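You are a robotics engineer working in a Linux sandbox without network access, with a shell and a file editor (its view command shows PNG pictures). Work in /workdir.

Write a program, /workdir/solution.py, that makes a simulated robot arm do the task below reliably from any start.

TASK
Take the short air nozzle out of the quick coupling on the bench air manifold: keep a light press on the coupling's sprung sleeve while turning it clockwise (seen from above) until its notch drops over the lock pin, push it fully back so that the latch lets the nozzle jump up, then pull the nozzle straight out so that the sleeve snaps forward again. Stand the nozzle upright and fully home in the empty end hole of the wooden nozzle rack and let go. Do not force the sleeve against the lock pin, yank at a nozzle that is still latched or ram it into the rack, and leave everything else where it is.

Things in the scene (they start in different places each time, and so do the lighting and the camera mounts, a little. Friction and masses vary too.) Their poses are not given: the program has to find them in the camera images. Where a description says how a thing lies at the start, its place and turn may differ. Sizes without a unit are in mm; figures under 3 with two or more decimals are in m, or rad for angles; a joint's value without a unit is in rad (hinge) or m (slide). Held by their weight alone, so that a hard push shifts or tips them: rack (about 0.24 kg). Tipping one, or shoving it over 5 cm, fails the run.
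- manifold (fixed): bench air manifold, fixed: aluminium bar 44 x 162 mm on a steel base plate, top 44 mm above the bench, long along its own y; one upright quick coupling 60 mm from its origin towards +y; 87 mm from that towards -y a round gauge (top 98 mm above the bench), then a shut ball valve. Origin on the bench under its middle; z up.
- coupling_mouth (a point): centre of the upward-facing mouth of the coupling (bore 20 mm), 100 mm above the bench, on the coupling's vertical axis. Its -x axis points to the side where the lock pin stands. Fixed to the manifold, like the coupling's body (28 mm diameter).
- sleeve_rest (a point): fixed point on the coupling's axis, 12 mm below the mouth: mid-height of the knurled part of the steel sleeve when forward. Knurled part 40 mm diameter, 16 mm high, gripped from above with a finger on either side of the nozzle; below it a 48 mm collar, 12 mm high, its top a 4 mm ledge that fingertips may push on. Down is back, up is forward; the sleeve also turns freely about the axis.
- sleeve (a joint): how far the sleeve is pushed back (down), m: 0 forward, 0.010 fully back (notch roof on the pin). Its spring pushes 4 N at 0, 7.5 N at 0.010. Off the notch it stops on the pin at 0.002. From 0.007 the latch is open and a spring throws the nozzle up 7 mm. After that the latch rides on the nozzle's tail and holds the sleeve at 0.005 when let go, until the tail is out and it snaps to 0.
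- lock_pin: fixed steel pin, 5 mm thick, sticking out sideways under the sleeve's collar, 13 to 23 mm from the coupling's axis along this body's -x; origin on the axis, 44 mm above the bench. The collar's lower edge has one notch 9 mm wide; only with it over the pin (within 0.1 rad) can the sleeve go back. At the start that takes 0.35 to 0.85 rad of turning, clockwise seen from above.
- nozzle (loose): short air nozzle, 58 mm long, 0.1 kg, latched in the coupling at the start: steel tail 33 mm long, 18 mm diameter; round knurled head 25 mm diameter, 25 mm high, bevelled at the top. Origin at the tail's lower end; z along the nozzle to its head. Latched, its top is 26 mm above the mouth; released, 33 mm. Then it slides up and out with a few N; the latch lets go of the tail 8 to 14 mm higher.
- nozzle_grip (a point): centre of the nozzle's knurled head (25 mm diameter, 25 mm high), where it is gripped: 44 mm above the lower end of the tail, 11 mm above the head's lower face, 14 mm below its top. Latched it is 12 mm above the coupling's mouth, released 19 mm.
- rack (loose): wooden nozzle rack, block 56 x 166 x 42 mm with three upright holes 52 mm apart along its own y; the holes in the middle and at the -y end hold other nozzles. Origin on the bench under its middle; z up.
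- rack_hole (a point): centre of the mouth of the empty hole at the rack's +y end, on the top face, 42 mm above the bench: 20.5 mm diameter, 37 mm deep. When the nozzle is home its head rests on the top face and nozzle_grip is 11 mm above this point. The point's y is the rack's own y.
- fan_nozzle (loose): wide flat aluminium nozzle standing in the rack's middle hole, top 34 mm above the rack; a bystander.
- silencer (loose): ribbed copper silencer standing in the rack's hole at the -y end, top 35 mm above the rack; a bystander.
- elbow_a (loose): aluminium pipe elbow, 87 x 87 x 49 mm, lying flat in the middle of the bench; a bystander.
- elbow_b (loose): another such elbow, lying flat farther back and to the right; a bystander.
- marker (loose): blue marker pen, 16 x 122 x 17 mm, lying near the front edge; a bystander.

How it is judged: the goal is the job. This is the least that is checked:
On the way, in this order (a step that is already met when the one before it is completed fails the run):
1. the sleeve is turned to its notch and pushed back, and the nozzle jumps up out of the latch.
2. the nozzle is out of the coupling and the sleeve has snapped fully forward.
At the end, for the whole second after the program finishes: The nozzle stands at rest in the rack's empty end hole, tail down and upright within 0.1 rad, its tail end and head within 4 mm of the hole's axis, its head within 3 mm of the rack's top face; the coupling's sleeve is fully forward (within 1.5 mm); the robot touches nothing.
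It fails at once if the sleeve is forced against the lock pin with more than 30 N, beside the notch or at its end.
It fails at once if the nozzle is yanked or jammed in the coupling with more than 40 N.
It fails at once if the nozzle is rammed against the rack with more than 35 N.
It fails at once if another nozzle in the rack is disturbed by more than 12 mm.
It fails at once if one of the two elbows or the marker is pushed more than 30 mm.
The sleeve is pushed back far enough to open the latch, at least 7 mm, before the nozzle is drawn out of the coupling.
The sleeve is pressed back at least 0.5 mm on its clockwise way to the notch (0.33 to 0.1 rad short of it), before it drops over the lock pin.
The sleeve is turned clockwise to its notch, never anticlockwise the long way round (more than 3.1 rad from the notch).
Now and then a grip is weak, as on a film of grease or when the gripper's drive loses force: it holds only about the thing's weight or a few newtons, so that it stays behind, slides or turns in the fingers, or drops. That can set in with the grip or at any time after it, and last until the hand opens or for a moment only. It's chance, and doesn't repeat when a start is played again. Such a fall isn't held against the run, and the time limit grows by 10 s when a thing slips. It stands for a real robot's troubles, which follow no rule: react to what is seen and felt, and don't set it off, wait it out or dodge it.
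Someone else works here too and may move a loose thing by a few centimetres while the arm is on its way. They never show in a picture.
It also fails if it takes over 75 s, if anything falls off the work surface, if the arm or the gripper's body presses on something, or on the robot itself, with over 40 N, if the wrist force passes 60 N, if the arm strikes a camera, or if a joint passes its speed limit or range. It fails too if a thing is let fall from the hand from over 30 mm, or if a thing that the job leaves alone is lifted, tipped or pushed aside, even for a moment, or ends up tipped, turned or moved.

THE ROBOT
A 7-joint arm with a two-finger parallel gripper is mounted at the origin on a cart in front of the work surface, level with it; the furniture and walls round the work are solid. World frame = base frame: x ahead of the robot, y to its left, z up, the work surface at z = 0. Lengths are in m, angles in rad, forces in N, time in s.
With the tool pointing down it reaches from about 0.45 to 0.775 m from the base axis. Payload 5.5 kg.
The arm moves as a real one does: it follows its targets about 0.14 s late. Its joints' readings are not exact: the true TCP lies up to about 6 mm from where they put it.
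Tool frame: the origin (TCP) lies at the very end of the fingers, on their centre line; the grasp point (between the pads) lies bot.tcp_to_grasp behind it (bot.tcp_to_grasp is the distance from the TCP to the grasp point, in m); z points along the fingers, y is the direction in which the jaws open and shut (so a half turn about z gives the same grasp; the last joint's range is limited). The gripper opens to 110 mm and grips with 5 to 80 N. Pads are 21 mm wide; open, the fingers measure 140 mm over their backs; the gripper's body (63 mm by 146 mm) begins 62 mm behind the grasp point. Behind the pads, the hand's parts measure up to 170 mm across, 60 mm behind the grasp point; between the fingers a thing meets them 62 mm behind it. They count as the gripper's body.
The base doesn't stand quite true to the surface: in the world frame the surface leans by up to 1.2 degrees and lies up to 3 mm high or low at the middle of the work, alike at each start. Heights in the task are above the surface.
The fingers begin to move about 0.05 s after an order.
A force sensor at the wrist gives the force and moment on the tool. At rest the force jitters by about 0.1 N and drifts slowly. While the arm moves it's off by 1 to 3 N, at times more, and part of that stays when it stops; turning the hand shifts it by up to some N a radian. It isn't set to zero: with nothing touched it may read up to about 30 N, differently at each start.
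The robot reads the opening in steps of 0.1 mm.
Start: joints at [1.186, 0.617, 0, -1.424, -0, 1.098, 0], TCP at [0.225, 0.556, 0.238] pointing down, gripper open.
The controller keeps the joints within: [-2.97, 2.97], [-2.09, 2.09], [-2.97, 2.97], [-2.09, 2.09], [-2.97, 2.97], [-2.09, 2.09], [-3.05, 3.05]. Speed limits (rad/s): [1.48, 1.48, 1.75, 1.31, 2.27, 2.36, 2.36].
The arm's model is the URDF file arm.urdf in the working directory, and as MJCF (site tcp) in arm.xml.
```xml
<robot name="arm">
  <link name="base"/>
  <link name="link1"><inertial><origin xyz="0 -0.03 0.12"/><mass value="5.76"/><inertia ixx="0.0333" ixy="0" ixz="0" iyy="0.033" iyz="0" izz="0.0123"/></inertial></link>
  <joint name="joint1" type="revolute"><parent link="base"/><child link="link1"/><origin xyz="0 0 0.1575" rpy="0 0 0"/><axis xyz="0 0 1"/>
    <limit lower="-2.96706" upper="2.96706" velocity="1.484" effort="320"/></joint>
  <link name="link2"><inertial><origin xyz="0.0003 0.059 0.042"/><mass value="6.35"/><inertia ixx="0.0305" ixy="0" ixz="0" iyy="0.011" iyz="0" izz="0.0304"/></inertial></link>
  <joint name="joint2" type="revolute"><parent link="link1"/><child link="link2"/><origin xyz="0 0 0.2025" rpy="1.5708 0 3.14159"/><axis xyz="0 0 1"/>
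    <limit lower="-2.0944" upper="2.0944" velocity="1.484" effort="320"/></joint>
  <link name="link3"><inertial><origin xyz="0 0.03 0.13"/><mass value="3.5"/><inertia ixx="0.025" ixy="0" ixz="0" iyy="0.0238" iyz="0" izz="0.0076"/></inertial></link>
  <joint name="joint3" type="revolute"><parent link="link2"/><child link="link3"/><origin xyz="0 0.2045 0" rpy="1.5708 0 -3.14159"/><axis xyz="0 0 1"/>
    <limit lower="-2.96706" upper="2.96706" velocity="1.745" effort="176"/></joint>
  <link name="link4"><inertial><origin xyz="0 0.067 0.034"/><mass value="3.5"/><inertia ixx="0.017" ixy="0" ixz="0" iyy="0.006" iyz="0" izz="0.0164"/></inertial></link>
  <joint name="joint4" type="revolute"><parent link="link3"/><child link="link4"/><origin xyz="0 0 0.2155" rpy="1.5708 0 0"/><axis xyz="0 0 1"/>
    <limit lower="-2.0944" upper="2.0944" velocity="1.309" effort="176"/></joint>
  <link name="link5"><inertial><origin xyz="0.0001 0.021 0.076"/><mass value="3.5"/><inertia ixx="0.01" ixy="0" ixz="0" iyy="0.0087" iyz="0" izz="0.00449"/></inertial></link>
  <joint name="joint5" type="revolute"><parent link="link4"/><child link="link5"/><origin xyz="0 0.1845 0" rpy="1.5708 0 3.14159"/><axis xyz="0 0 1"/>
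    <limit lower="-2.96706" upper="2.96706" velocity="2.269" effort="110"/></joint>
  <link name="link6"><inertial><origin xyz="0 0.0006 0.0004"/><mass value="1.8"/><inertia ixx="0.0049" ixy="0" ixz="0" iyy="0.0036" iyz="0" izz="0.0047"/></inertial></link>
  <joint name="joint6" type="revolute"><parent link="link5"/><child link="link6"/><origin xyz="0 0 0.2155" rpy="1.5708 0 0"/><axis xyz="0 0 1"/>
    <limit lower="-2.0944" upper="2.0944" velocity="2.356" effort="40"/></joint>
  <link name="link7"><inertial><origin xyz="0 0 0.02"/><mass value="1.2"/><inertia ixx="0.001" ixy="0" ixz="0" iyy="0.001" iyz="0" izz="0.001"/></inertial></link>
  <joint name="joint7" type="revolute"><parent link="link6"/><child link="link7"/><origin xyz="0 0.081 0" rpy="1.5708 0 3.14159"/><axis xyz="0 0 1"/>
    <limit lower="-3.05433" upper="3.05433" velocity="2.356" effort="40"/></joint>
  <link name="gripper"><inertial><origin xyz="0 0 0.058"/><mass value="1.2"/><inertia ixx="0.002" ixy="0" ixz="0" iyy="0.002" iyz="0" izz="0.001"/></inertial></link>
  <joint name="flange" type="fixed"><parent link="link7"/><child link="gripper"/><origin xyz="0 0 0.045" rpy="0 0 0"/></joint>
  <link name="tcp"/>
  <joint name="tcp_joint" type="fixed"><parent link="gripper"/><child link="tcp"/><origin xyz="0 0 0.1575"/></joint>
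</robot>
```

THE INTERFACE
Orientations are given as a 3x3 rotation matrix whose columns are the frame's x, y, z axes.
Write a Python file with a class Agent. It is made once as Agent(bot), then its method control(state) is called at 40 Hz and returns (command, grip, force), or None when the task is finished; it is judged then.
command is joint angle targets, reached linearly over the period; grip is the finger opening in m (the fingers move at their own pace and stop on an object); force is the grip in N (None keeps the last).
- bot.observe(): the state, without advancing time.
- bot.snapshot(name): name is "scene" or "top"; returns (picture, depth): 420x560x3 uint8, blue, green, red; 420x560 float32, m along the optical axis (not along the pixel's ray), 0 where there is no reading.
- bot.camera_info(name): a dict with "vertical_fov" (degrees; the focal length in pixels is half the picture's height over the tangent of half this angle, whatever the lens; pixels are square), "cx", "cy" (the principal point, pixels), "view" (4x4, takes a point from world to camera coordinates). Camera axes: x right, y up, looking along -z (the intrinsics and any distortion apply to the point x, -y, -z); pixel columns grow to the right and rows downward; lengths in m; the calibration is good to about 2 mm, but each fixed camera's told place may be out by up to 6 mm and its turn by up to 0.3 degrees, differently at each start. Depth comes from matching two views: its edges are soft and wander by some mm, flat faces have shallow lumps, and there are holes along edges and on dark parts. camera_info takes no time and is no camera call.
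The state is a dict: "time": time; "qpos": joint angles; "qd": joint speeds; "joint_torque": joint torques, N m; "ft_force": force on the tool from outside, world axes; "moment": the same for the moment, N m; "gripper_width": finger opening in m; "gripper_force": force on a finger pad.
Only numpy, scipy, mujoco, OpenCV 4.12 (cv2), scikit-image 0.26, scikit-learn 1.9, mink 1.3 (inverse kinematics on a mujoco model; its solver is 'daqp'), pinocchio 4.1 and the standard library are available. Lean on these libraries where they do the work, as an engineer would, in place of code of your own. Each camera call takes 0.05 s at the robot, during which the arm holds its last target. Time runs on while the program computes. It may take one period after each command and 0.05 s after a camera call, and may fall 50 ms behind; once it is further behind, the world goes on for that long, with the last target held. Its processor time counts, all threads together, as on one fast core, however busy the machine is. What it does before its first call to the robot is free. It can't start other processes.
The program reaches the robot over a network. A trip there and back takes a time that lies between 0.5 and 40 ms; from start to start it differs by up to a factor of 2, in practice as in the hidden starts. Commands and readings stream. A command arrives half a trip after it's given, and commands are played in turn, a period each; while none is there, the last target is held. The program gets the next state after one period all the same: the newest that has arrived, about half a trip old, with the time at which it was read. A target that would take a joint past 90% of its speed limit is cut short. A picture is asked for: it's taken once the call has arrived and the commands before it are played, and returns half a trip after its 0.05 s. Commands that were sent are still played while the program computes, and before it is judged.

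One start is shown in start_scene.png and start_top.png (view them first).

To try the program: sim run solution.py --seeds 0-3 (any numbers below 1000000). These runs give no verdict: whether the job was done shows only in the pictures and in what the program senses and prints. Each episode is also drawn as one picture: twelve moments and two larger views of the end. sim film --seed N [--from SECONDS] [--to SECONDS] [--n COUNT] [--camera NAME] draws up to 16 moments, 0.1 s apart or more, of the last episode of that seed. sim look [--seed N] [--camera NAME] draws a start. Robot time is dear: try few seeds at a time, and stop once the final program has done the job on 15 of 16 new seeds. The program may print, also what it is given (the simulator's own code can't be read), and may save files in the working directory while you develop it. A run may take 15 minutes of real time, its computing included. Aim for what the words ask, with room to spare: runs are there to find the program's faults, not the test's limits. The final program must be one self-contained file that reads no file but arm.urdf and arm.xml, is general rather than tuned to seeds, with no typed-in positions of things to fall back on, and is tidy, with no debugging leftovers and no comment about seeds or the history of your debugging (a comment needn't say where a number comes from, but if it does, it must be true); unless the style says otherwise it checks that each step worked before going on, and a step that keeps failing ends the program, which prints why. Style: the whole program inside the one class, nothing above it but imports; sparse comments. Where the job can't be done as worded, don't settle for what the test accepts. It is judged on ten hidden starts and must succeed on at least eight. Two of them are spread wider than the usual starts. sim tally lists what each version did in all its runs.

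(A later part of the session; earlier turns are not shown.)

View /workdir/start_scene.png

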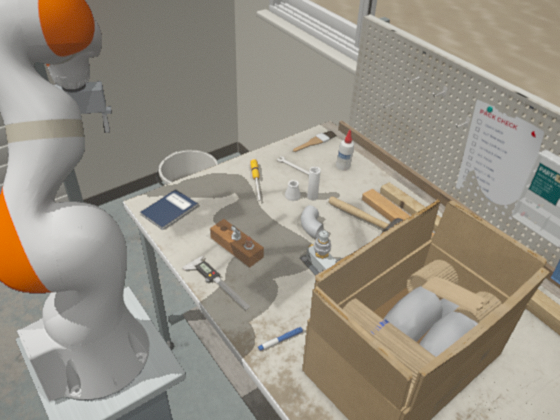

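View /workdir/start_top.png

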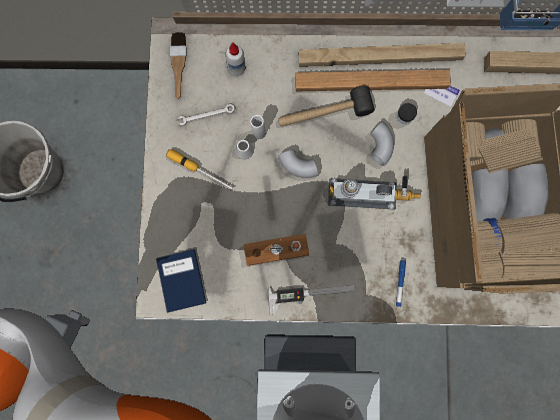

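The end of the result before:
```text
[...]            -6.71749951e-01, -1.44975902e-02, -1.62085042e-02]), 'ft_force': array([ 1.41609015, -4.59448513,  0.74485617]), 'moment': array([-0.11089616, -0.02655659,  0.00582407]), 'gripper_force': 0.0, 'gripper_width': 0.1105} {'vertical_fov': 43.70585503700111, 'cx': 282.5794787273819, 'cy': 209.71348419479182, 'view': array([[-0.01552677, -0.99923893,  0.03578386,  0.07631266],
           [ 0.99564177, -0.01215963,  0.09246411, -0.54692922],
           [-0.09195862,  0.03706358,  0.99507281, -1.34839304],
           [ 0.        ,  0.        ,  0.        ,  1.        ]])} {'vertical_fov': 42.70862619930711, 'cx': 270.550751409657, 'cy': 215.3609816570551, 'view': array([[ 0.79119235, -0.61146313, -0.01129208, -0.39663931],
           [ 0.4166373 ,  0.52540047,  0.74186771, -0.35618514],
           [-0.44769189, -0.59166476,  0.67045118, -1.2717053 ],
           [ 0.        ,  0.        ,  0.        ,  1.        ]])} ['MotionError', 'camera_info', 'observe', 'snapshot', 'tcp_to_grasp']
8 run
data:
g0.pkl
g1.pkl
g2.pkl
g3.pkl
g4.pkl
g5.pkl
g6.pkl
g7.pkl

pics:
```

```bash
cd /workdir; cat > viz.py <<'E'
import numpy as np, pickle, cv2
def cloud(dep,info):
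    f=210/np.tan(np.radians(info['vertical_fov'])/2)
    v,u=np.mgrid[:420,:560]
    P=np.stack([(u-info['cx'])/f*dep,-(v-info['cy'])/f*dep,-dep],-1)
    T=np.linalg.inv(info['view'])
    return P@T[:3,:3].T+T[:3,3]
def avg(sn):
    im=np.mean([s[0] for s in sn],0).astype(np.uint8)
    D=np.array([s[1] for s in sn]); n=(D>0).sum(0)
    return im,D.sum(0)/np.maximum(n,1)
if __name__=='__main__':
    rows=[]
    for i in range(8):
        d=pickle.load(open(f'data/g{i}.pkl','rb'))
        im,dep=avg(d['top']); P=cloud(dep,d['top_info'])
        z=cv2.applyColorMap(np.clip((P[...,2]+.01)/.15*255,0,255).astype(np.uint8),cv2.COLORMAP_TURBO); z[dep==0]=0
        rows.append(cv2.resize(np.hstack([im[110:310,170:450],z[110:310,170:450]]),None,fx=1.75,fy=1.75,interpolation=cv2.INTER_CUBIC))
    cv2.imwrite('o.png',np.vstack([np.hstack(rows[i:i+2]) for i in range(0,8,2)]))
    d=pickle.load(open(f'data/g2.pkl','rb'))
    out=[]
    for sn in ([d['top'][0]],d['top']):
        im,dep=avg(sn); P=cloud(dep,d['top_info'])
        z=cv2.applyColorMap(np.clip((P[...,2]+.01)/.15*255,0,255).astype(np.uint8),cv2.COLORMAP_TURBO); z[dep==0]=0
        out.append(cv2.resize(np.hstack([im[160:280,235:430],z[160:280,235:430]]),None,fx=5,fy=5,interpolation=cv2.INTER_NEAREST))
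    cv2.imwrite('o2.png',np.vstack(out))
E
python viz.py
```

View /workdir/o.png

View /workdir/o2.png

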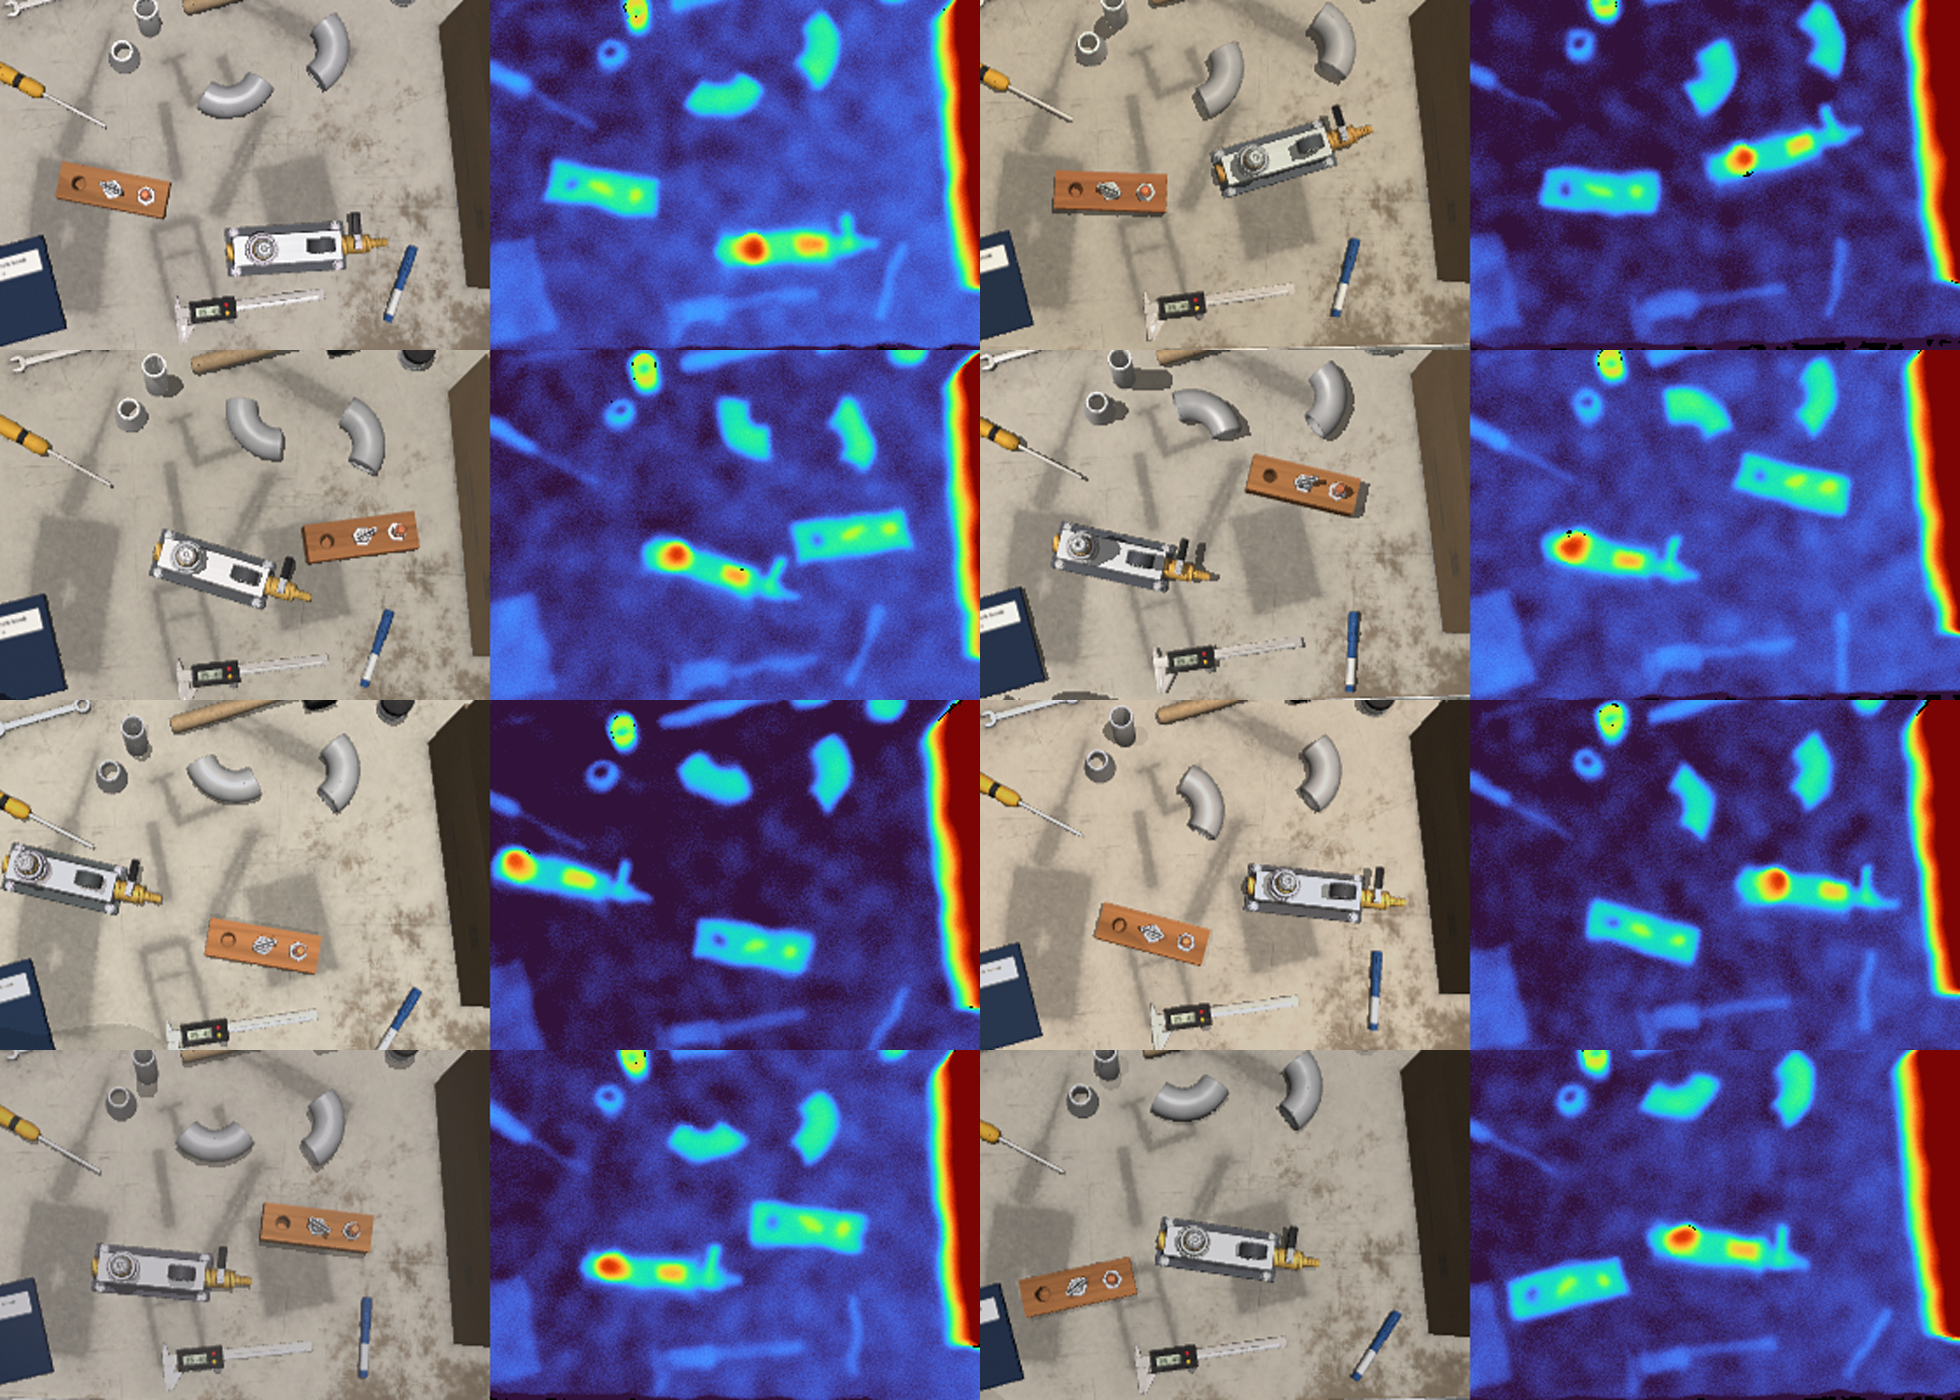

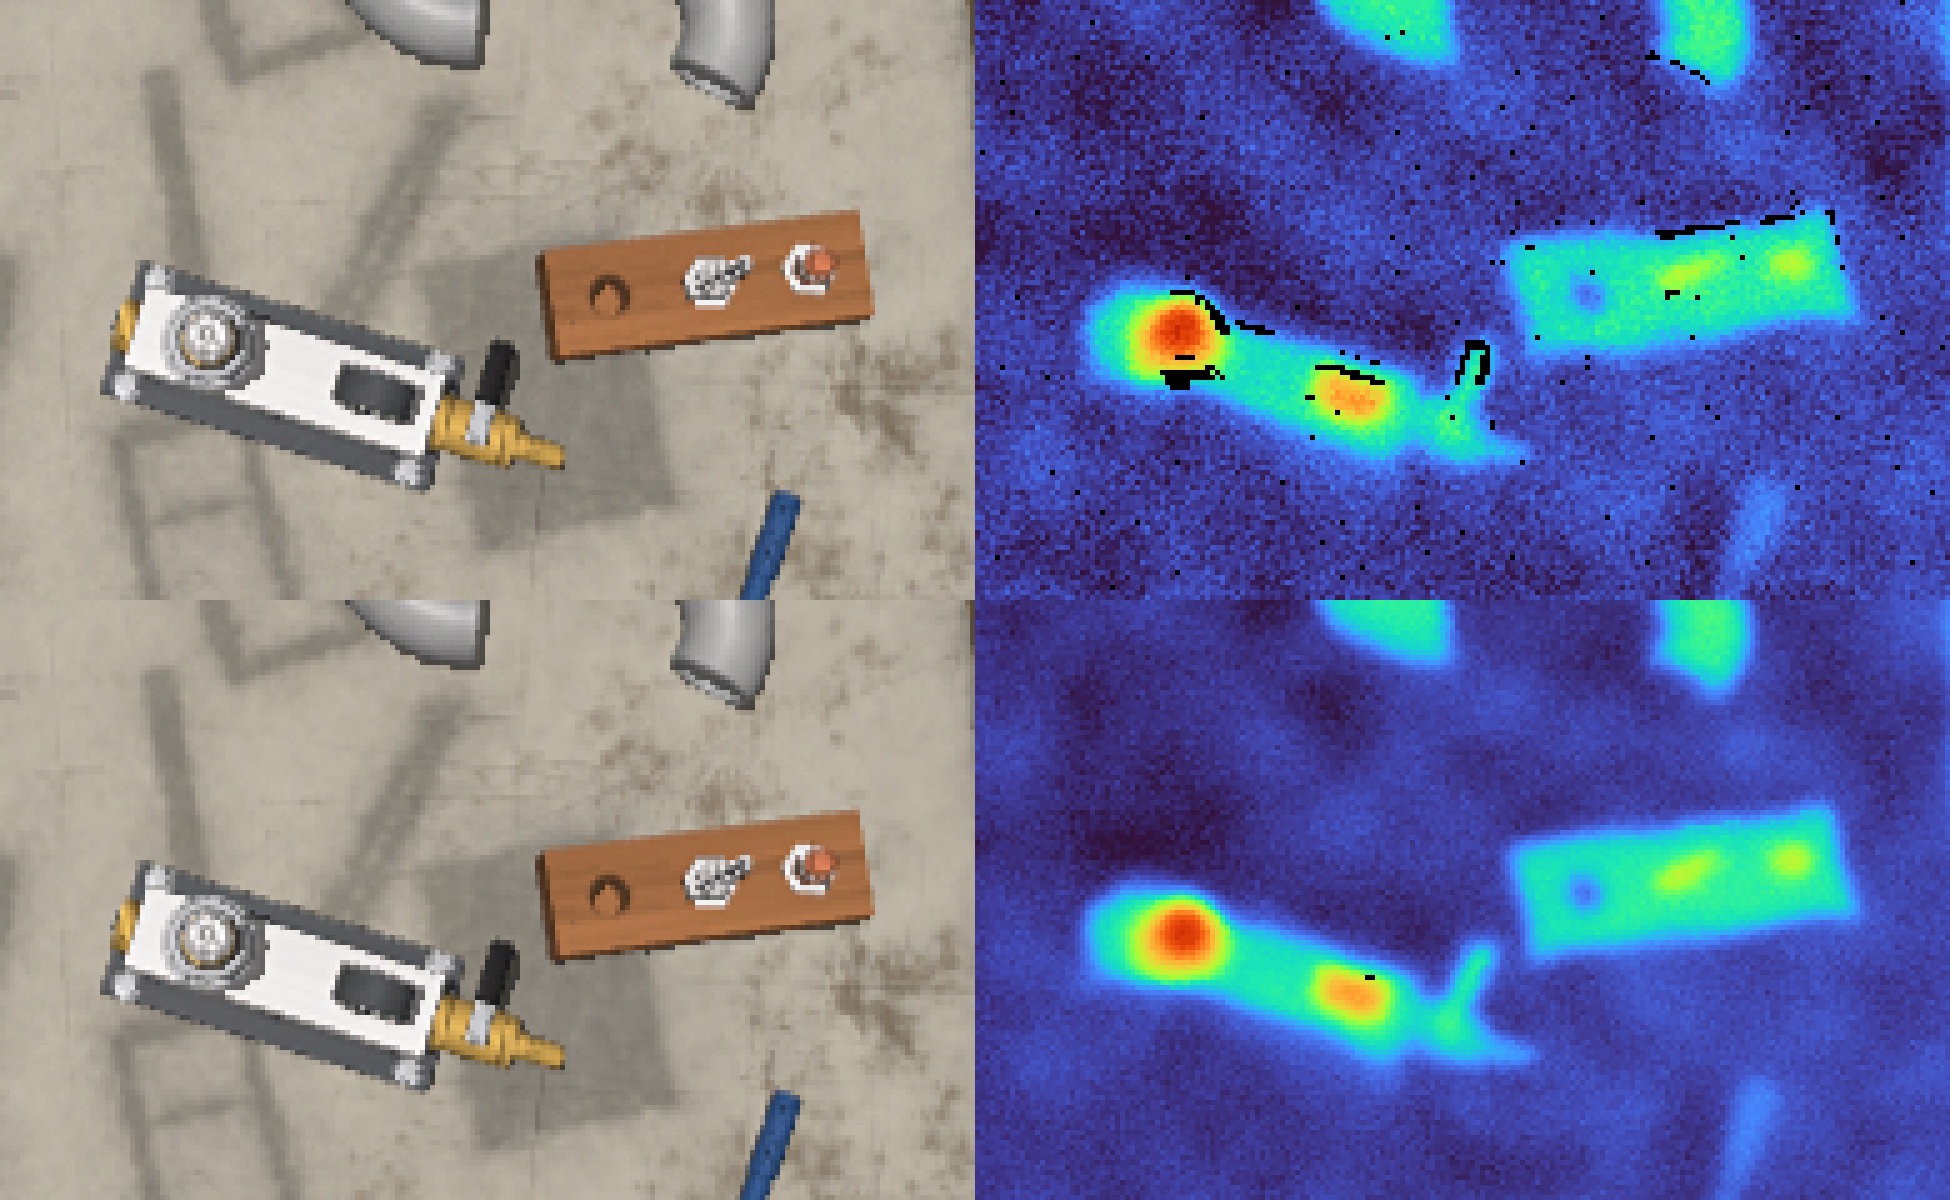

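```bash
cd /workdir; cat > v2.py <<'E'
from viz import *
rows=[]
for i in range(8):
    d=pickle.load(open(f'data/g{i}.pkl','rb'))
    im,dep=avg(d['scene'])
    rows.append(cv2.resize(im[170:330,180:400],None,fx=3,fy=3,interpolation=cv2.INTER_CUBIC))
    print(np.linalg.inv(d['top_info']['view'])[:3,3],np.linalg.inv(d['scene_info']['view'])[:3,3])
    for c in ('top','scene'):
        im,dep=avg(d[c]);P=cloud(dep,d[c+'_info'])
        m=(dep>0)&(abs(P[...,2])<.025)&(P[...,0]>.38)&(P[...,0]<.85)&(P[...,1]>-.25)&(P[...,1]<.4)
        Q=P[m];A=np.c_[Q[:,0]-.55,Q[:,1],np.ones(len(Q))];k=np.ones(len(Q),bool)
        for t in (.01,.006,.005,.005,.004):
            w=np.linalg.lstsq(A[k],Q[k,2],rcond=None)[0];r=Q[:,2]-A@w;k=abs(r)<t
        print('  ',c,np.degrees(w[:2]).round(2),(w[2]*1e3).round(1),r[k].std())
rows.append(rows[0]*0)
cv2.imwrite('o.png',np.vstack([np.hstack(rows[i:i+3]) for i in range(0,9,3)]))
E
python v2.py
```

View /workdir/o.png

```text
[0.42211995 0.10297272 1.4168182 ] [-0.08818878 -0.80294941  1.12810717]
   top [-0.57 -0.81] 1.4 0.0019340364513655717
   scene [-0.26 -0.76] -4.3 0.002057134534320757
[0.42043663 0.1106877  1.39296565] [-0.07697509 -0.79604226  1.11777522]
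   top [-0.39 -0.33] -6.3 0.0018903024065916514
   scene [-0.44 -0.35] 0.2 0.0019304617946946279
[0.42069036 0.12142213 1.39734179] [-0.09316326 -0.81445207  1.11539755]
   top [-0.38 -0.5 ] -1.4 0.0019162653596980072
   scene [-0.74 -0.18] 0.9 0.0020727159881228983
[0.40690435 0.10344963 1.42199985] [-0.09776999 -0.81466685  1.12402361]
   top [-0.26 -0.41] 0.6 0.0019388042574340091
   scene [-0.23 -0.17] 2.1 0.0020204463248149227
[0.42260371 0.10886077 1.38956657] [-0.08162358 -0.79202704  1.13942342]
   top [-0.64 -0.44] -7.9 0.0019016524005404853
   scene [-0.56 -0.58] -3.2 0.0019812931471157934
[0.39722635 0.10934309 1.41974379] [-0.08625302 -0.78678134  1.11634405]
   top [-0.31 -0.54] -4.8 0.0019230286046270472
   scene [-0.45 -0.7 ] 1.1 0.0020107728969238044
[0.40501292 0.09062898 1.42077452] [-0.07526689 -0.78633053  1.14034931]
   top [-0.38 -0.69] -1.6 0.0019650757393683696
   scene [-0.05 -0.66] 5.4 0.0020152964688920742
[0.4217341  0.11958039 1.38958982] [-0.10711415 -0.80781368  1.11237969]
   top [-0.07 -0.61] -3.4 0.001858236944198611
   scene [-0.19 -0.39] 3.2 0.0020751156680723346
```

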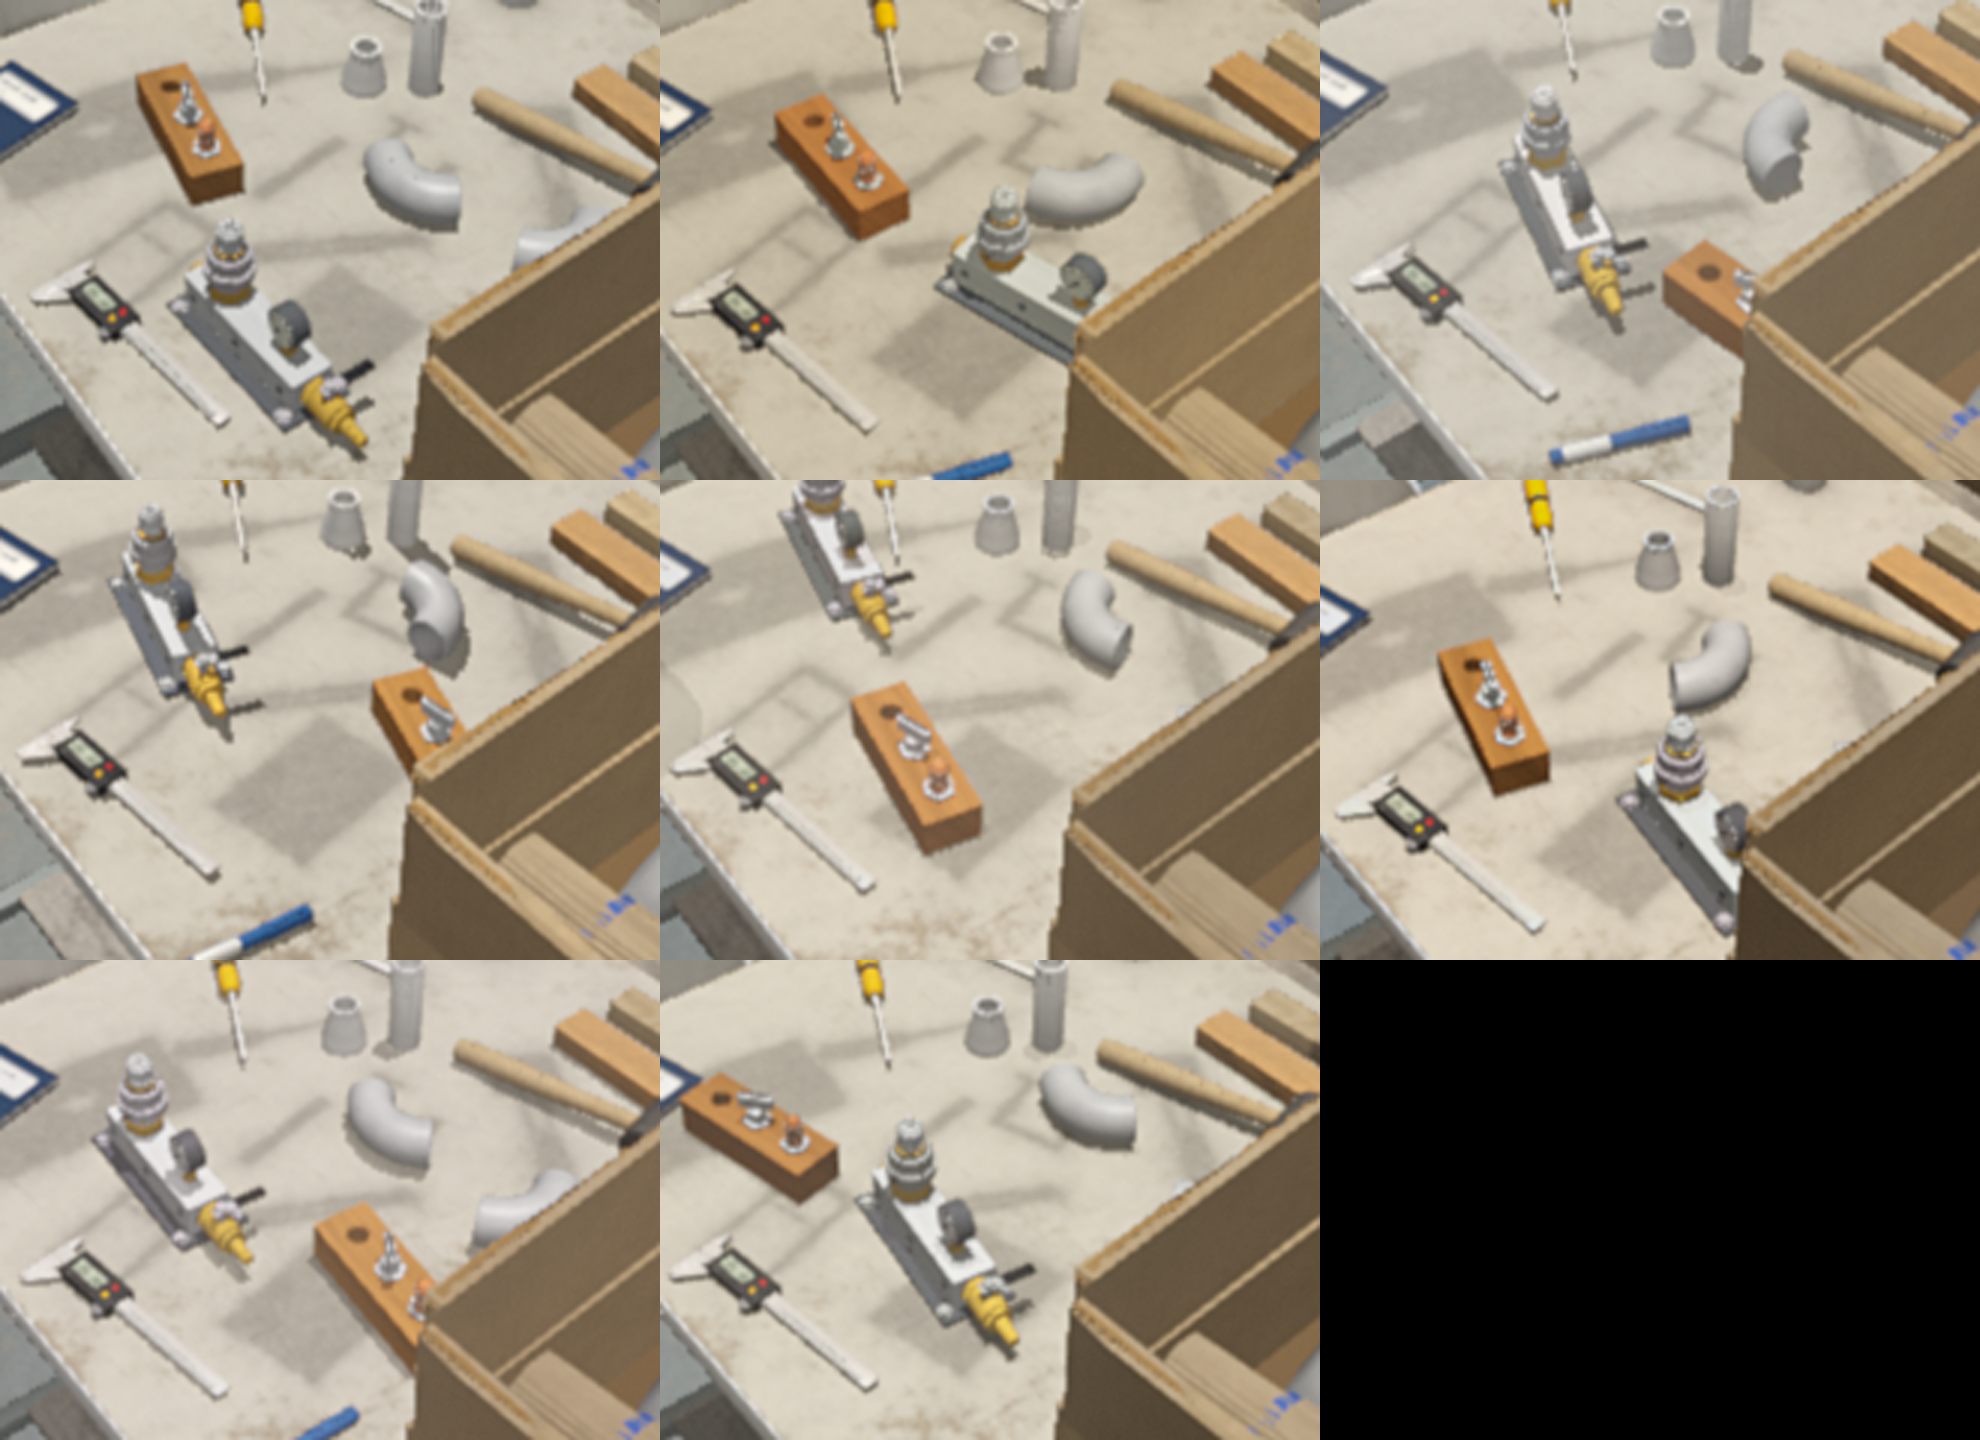

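```bash
cd /workdir; cat > perc.py <<'E'
import cv2, numpy as np, pickle, time
from scipy import ndimage, optimize
from scipy.spatial.transform import Rotation
class P:
    AREA = (0.30, 0.86, -0.36, 0.50)
    CELL = 0.004
    def picture(self, name, count):
        shots = [self.bot.snapshot(name) for _ in range(count)]
        info = self.bot.camera_info(name)
        image = np.mean([s[0] for s in shots], axis=0).astype(np.float32)
        depths = np.array([s[1] for s in shots])
        depth = depths.sum(0) / np.maximum((depths > 0).sum(0), 1)
        rows, cols = np.indices(depth.shape)
        focal = depth.shape[0] / 2 / np.tan(np.radians(info["vertical_fov"]) / 2)
        rays = np.dstack([(cols - info["cx"]) / focal, (info["cy"] - rows) / focal, -np.ones(depth.shape)])
        pose = np.linalg.inv(info["view"])
        points = (rays * depth[..., None]) @ pose[:3, :3].T + pose[:3, 3]
        x0, x1, y0, y1 = self.AREA
        x, y = points[..., 0], points[..., 1]
        valid = (depth > 0) & (x > x0) & (x < x1) & (y > y0) & (y < y1)
        view = dict(info, image=image, focal=focal, eye=pose[:3, 3], points=points[valid], colours=image[valid])
        return view
    def fit_bench(self, view):
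        points = view["points"][::3]
        design = np.c_[points[:, :2], np.ones(len(points))]
        plane = np.zeros(3)
        for band in (0.025, 0.012, 0.008, 0.006, 0.005, 0.005):
            near = abs(points[:, 2] - design @ plane) < band
            plane = np.linalg.lstsq(design[near], points[near, 2], rcond=None)[0]
        return plane
    def project(self, view, points):
        c = points @ view["view"][:3, :3].T + view["view"][:3, 3]
        return np.c_[view["cx"] - view["focal"] * c[:, 0] / c[:, 2], view["cy"] + view["focal"] * c[:, 1] / c[:, 2]]
    def place(self, view, pose, local):
        a, b, c = view["plane"]
        tilt = Rotation.from_rotvec([b, -a, 0]) * Rotation.from_rotvec([0, 0, pose[2]])
        return tilt.apply(local) + [pose[0], pose[1], a * pose[0] + b * pose[1] + c]
    def woodness(self, colours):
        b, g, r = np.moveaxis(colours, -1, 0)
        return np.clip(((r - g) / (r + g + 10) - 0.07) / 0.06, 0, 1)
    def maps(self, view):
        x0, x1, y0, y1 = self.AREA
        p = view["points"]
        height = p[:, 2] - p[:, :2] @ view["plane"][:2] - view["plane"][2]
        bins = (np.arange(x0, x1, self.CELL), np.arange(y0, y1, self.CELL))
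        count, *sums = (np.histogram2d(p[:, 0], p[:, 1], bins, weights=w)[0] for w in (None, np.clip(height, 0, 0.2), 0.04 * self.woodness(view["colours"])))
        nearest = tuple(ndimage.distance_transform_edt(count == 0, return_distances=False, return_indices=True))
        return np.dstack([(s / np.maximum(count, 1))[nearest] for s in sums]).astype(np.float32)
    def manifold_shape(self, x, y):
        r = np.hypot(x, y - 0.060)
        h = np.select([r < 0.0125, r < 0.020, r < 0.024, (abs(x) < 0.012) & (abs(y + 0.027) < 0.02), (abs(x) < 0.022) & (abs(y) < 0.081)], [0.126, 0.096, 0.080, 0.090, 0.044])
        return h, 0 * h, (abs(x) < 0.04) & (y > -0.075) & (y < 0.10)
    def rack_shape(self, x, y):
        block = (abs(x) < 0.028) & (abs(y) < 0.083)
        taken = np.minimum(np.hypot(x, y), np.hypot(x, y + 0.052)) < 0.012
        h = np.select([taken, np.hypot(x, y - 0.052) < 0.010, block], [0.068, 0.01, 0.042])
        return h, 0.04 * (block & ~taken), (abs(x) < 0.040) & (abs(y) < 0.095)
    def match(self, maps, shape):
        half = 27
        u, v = (np.indices((2 * half + 1,) * 2) - half) * self.CELL
        padded = cv2.copyMakeBorder(maps, *[half] * 4, cv2.BORDER_CONSTANT)
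        squares = (padded ** 2).sum(2)
        best = (np.inf, None)
        for yaw in np.arange(-np.pi, np.pi, np.pi / 24):
            c, s = np.cos(yaw), np.sin(yaw)
            height, wood, mask = (a.astype(np.float32) for a in shape(c * u + s * v, c * v - s * u))
            model = np.dstack([cv2.GaussianBlur(height, (0, 0), 1.0), wood]) * mask[..., None]
            cost = cv2.matchTemplate(squares, mask, cv2.TM_CCORR) - 2 * cv2.matchTemplate(padded, model, cv2.TM_CCORR)
            cost = (cost + (model ** 2).sum()) / (model ** 2).sum()
            i, j = np.unravel_index(cost.argmin(), cost.shape)
            if cost[i, j] < best[0]:
                best = (cost[i, j], np.array([self.AREA[0] + (i + 0.5) * self.CELL, self.AREA[2] + (j + 0.5) * self.CELL, yaw]))
        return best
    def circle(self, y, z, radius):
        a = np.linspace(0, 2 * np.pi, int(radius * 3000), endpoint=False)
        n = np.c_[np.cos(a), np.sin(a), 0 * a]
        return np.hstack([radius * n + [0, y, z], n])
    def rectangle(self, hx, hy, z):
        rows = [[s * hx, t, z, s, 0, 0] for s in (-1, 1) for t in np.linspace(-hy + .003, hy - .003, int(hy * 700))]
        rows += [[t, s * hy, z, 0, s, 0] for s in (-1, 1) for t in np.linspace(-hx + .003, hx - .003, int(hx * 1000))]
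        return np.array(rows)
    def fit_edges(self, view, pose, edges, blurs=(1.5, 0.5)):
        for blur in blurs:
            image = cv2.GaussianBlur(view["image"], (0, 0), blur)
            step = 0.0016 * max(blur, 0.7) * edges[:, 3:]
            local = np.vstack([edges[:, :3] + step, edges[:, :3] - step])
            def cost(v):
                px = self.project(view, self.place(view, v * scale, local)).astype(np.float32)
                a, b = cv2.remap(image, px[None], None, cv2.INTER_CUBIC).reshape(2, -1, 3)
                return -np.sqrt(np.linalg.norm(a - b, axis=1) + 4).mean()
            scale = np.array([0.002, 0.002, 0.03]) * blur
            start = pose / scale
            fit = optimize.minimize(cost, start, method="Nelder-Mead", options=dict(initial_simplex=start + np.eye(4, 3), xatol=0.03, fatol=1e-2))
            pose = fit.x * scale
        return pose, -fit.fun
class Bot:
    def __init__(s,d): s.d=d; s.i=0
    def snapshot(s,n): s.i+=1; return s.d[n][s.i%len(s.d[n])]
    def camera_info(s,n): return s.d[n+'_info']
if __name__=='__main__':
    out=[]
    for i in range(8):
        p=P();p.bot=Bot(pickle.load(open(f'data/g{i}.pkl','rb')))
        t=time.process_time()
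        v=p.picture('top',4);v['plane']=p.fit_bench(v);m=p.maps(v)
        row=[]
        for shape,edges,pt in ((p.manifold_shape,np.vstack([p.rectangle(.022,.081,.044),p.circle(.06,.123,.0125),p.circle(.06,.096,.02),p.circle(.06,.08,.024)]),[0,.06,.1]),(p.rack_shape,np.vstack([p.rectangle(.028,.083,.042),p.circle(.052,.042,.01025)]),[0,.052,.042])):
            c,p0=p.match(m,shape);p1,sc=p.fit_edges(v,p0,edges)
            p2,_=p.fit_edges(v,p1,edges[edges[:,2]>.05] if pt[2]>.05 else edges[-30:],(.5,))
            print(i,round(c,3),p0.round(3),p.place(v,p1,pt).round(4),p1[2].round(3),round(sc,2),((p.place(v,p2,pt)-p.place(v,p1,pt))*1e3).round(1))
            px=p.project(v,p.place(v,p1,edges[:,:3]));c0=px.mean(0).astype(int)-[45,25]
            im=cv2.resize(v['image'][c0[1]:c0[1]+50,c0[0]:c0[0]+90].astype(np.uint8),None,fx=5,fy=5,interpolation=cv2.INTER_CUBIC)
            for q in px: cv2.circle(im,tuple(((q-c0+.5)*5).astype(int).tolist()),1,(0,255,0),-1)
            row.append(im)
        print(time.process_time()-t)
        out.append(np.hstack(row))
    cv2.imwrite('o.png',np.vstack([np.hstack(out[i:i+2]) for i in range(0,8,2)]))
E
python perc.py
```

View /workdir/o.png

```text
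0 0.106 [ 0.438 -0.058 -0.   ] [4.369e-01 2.000e-04 1.024e-01] 0.053 8.07 [ 0. -0.  0.]
0 0.113 [ 0.53   0.222 -0.262] [0.5406 0.2731 0.0395] -0.224 6.87 [ 0.8 -0.5 -0. ]
0.438313081
1 0.079 [ 0.57  -0.074  0.262] [ 0.552  -0.0209  0.094 ] 0.282 7.45 [-0.1 -0.   0. ]
1 0.113 [ 0.514  0.19  -0.   ] [0.518  0.24   0.0348] -0.055 7.36 [ 0.3  0.3 -0. ]
0.42965996900000003
2 0.09 [ 0.506  0.07  -0.262] [0.5247 0.141  0.0976] -0.289 8.25 [-3.6  1.2  0. ]
2 0.095 [ 0.554 -0.138  0.131] [ 0.548  -0.087   0.0415] 0.107 7.26 [ 0.2  0.2 -0. ]
0.42509730199999973
3 0.11 [ 0.51   0.182 -0.262] [0.5271 0.2545 0.0983] -0.244 8.03 [-2.8  1.3 -0. ]
3 0.113 [ 0.614 -0.102 -0.262] [ 0.6263 -0.0484  0.0427] -0.267 7.83 [-0.3 -0.3  0. ]
0.42696540100000036
4 0.095 [ 0.582  0.278 -0.262] [0.596  0.3449 0.0882] -0.252 8.16 [-8.2 -8.6  0.2]
4 0.108 [ 0.466 -0.01  -0.262] [0.4787 0.0416 0.0343] -0.203 7.1 [ 0.1 -1.1  0. ]
0.41508937
5 0.104 [ 0.534 -0.126 -0.131] [ 0.5398 -0.066   0.0963] -0.138 8.05 [ 0.2 -0.1 -0. ]
5 0.078 [ 0.474  0.13  -0.262] [0.4866 0.1824 0.0362] -0.277 7.22 [ 1.2  0.3 -0. ]
0.4212136440000003
6 0.076 [ 0.474  0.138 -0.131] [0.48   0.1965 0.0966] -0.066 7.01 [-0. -0.  0.]
6 0.105 [ 0.55  -0.098 -0.131] [ 0.5553 -0.0461  0.0409] -0.1 7.32 [ 0.6 -0.3 -0. ]
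0.43071074900000017
7 0.081 [ 0.514 -0.006 -0.131] [0.5196 0.0528 0.0962] -0.16 7.91 [-0.3 -0.2  0. ]
7 0.112 [0.458 0.218 0.262] [0.4471 0.2689 0.0361] 0.198 6.56 [ 0.1  1.7 -0. ]
0.3941940749999997
```

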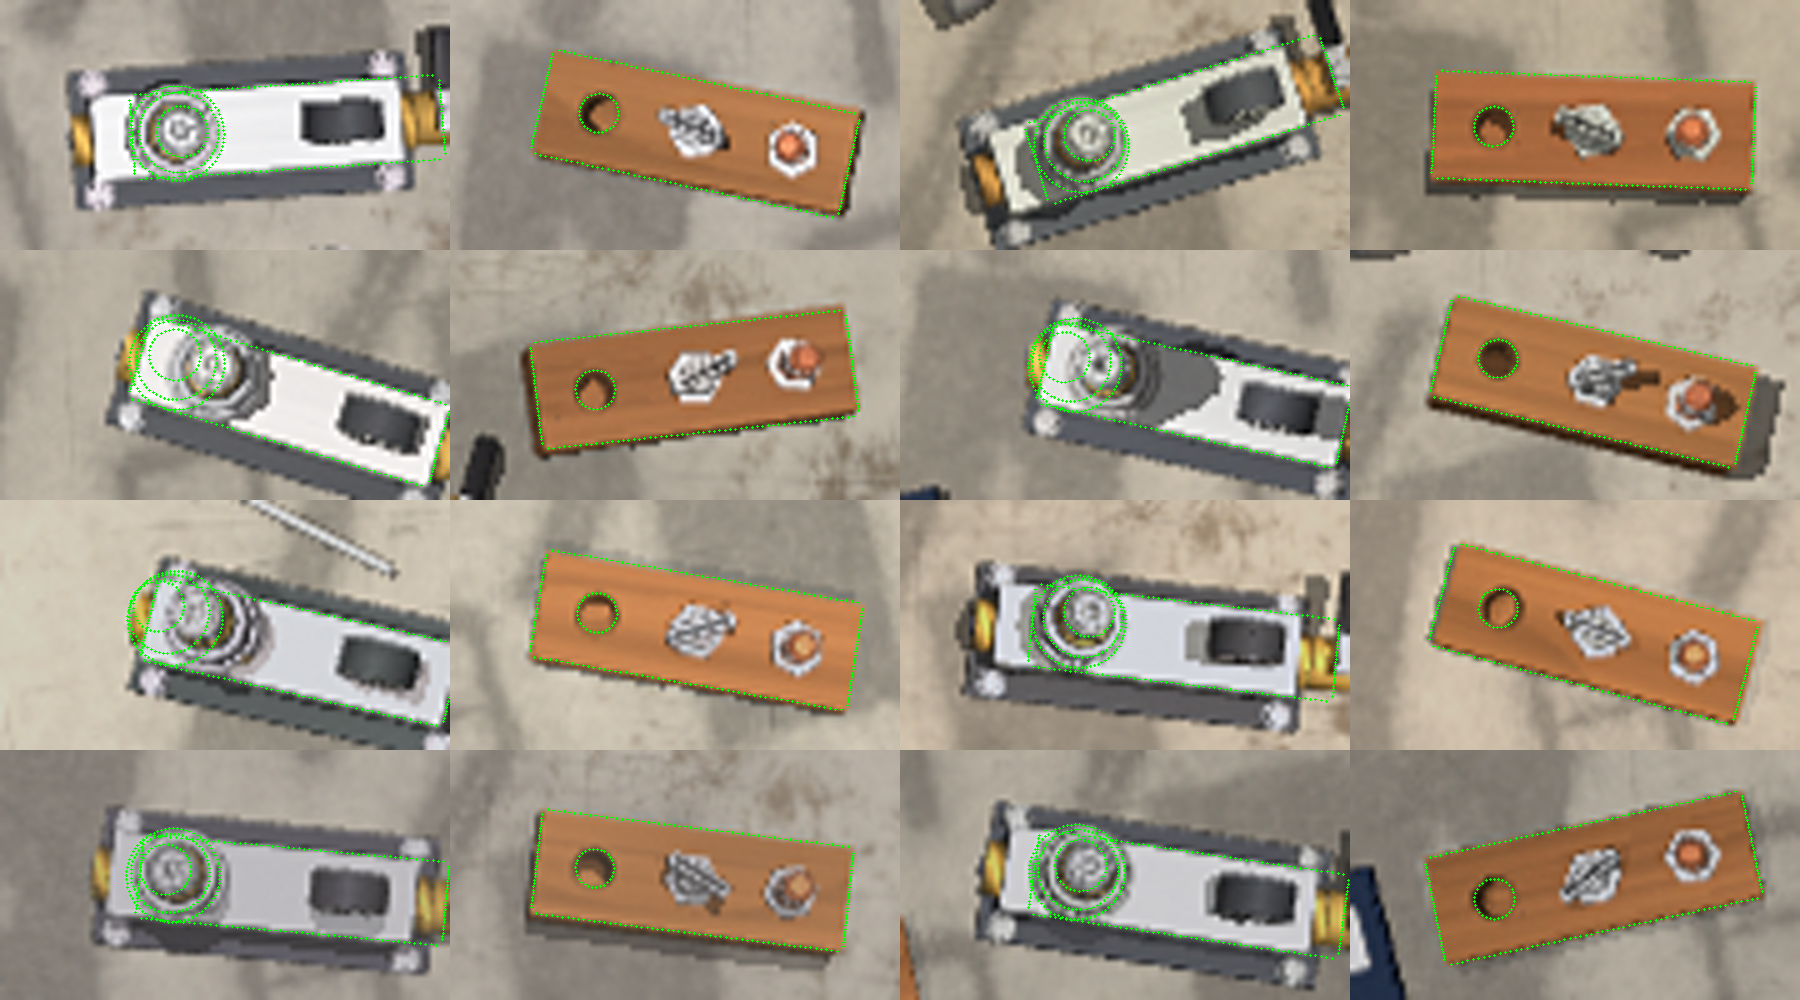

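```bash
cd /workdir; cat > v3.py <<'E'
from perc import *
acc={}
for i in range(8):
    p=P();p.bot=Bot(pickle.load(open(f'data/g{i}.pkl','rb')))
    v=p.picture('top',6);v['plane']=p.fit_bench(v);m=p.maps(v)
    c,p0=p.match(m,p.manifold_shape)
    ax=np.array([-np.sin(p0[2]),np.cos(p0[2]),0])
    pb,s=p.fit_edges(v,p0+.02*ax,p.rectangle(.022,.081,.044))
    e=np.vstack([p.circle(.04,.123,.0125),p.circle(.04,.096,.02),p.circle(.04,.08,.024)])
    pc,s2=p.fit_edges(v,pb,e,(.5,))
    d=p.place(v,pc,[0,.04,0])-p.place(v,pb,[0,0,0]);a=pb[2]
    print(i,round(s,2),round(s2,2),(np.array([d[0]*np.cos(a)+d[1]*np.sin(a),-d[0]*np.sin(a)+d[1]*np.cos(a)])*1e3).round(1),(pb-p0).round(4))
    for z in (.044,.096,.126):
        g=(np.mgrid[-200:200,-500:500]+.5)*.0002
        L=np.c_[g[0].ravel(),g[1].ravel(),np.full(g[0].size,z)]
        px=p.project(v,p.place(v,pb,L)).astype(np.float32).reshape(400,1000,2)
        acc[z]=acc.get(z,0)+cv2.remap(v['image'],px,None,cv2.INTER_CUBIC)/8
o=[]
for z,a in acc.items():
    a=np.clip(a,0,255).astype(np.uint8)
    for y in (-81,40,81): cv2.line(a,(500+y*5,0),(500+y*5,400),(0,255,0),1)
    cv2.line(a,(0,200),(1000,200),(0,255,0),1);o.append(a)
cv2.imwrite('o.png',np.vstack(o))
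E
python v3.py
```

View /workdir/o.png

```text
0 10.94 7.36 [-0.2 39.5] [0.0002 0.0172 0.0491]
1 10.44 6.45 [-0.6 40. ] [-0.0076  0.0181  0.0069]
2 9.62 6.39 [-0.4 41. ] [ 0.0037  0.0207 -0.0358]
3 9.77 6.24 [ 0.9 40.6] [0.0025 0.0131 0.0146]
4 8.32 7.03 [-0.9 40.9] [0.001  0.0185 0.006 ]
5 10.45 7.48 [ 0.4 41.2] [-0.0008  0.0184 -0.0033]
6 7.55 5.83 [-3.3 39.5] [0.0037 0.0272 0.0519]
7 9.31 6.61 [-1.7 37.3] [ 0.0001  0.024  -0.0316]
```

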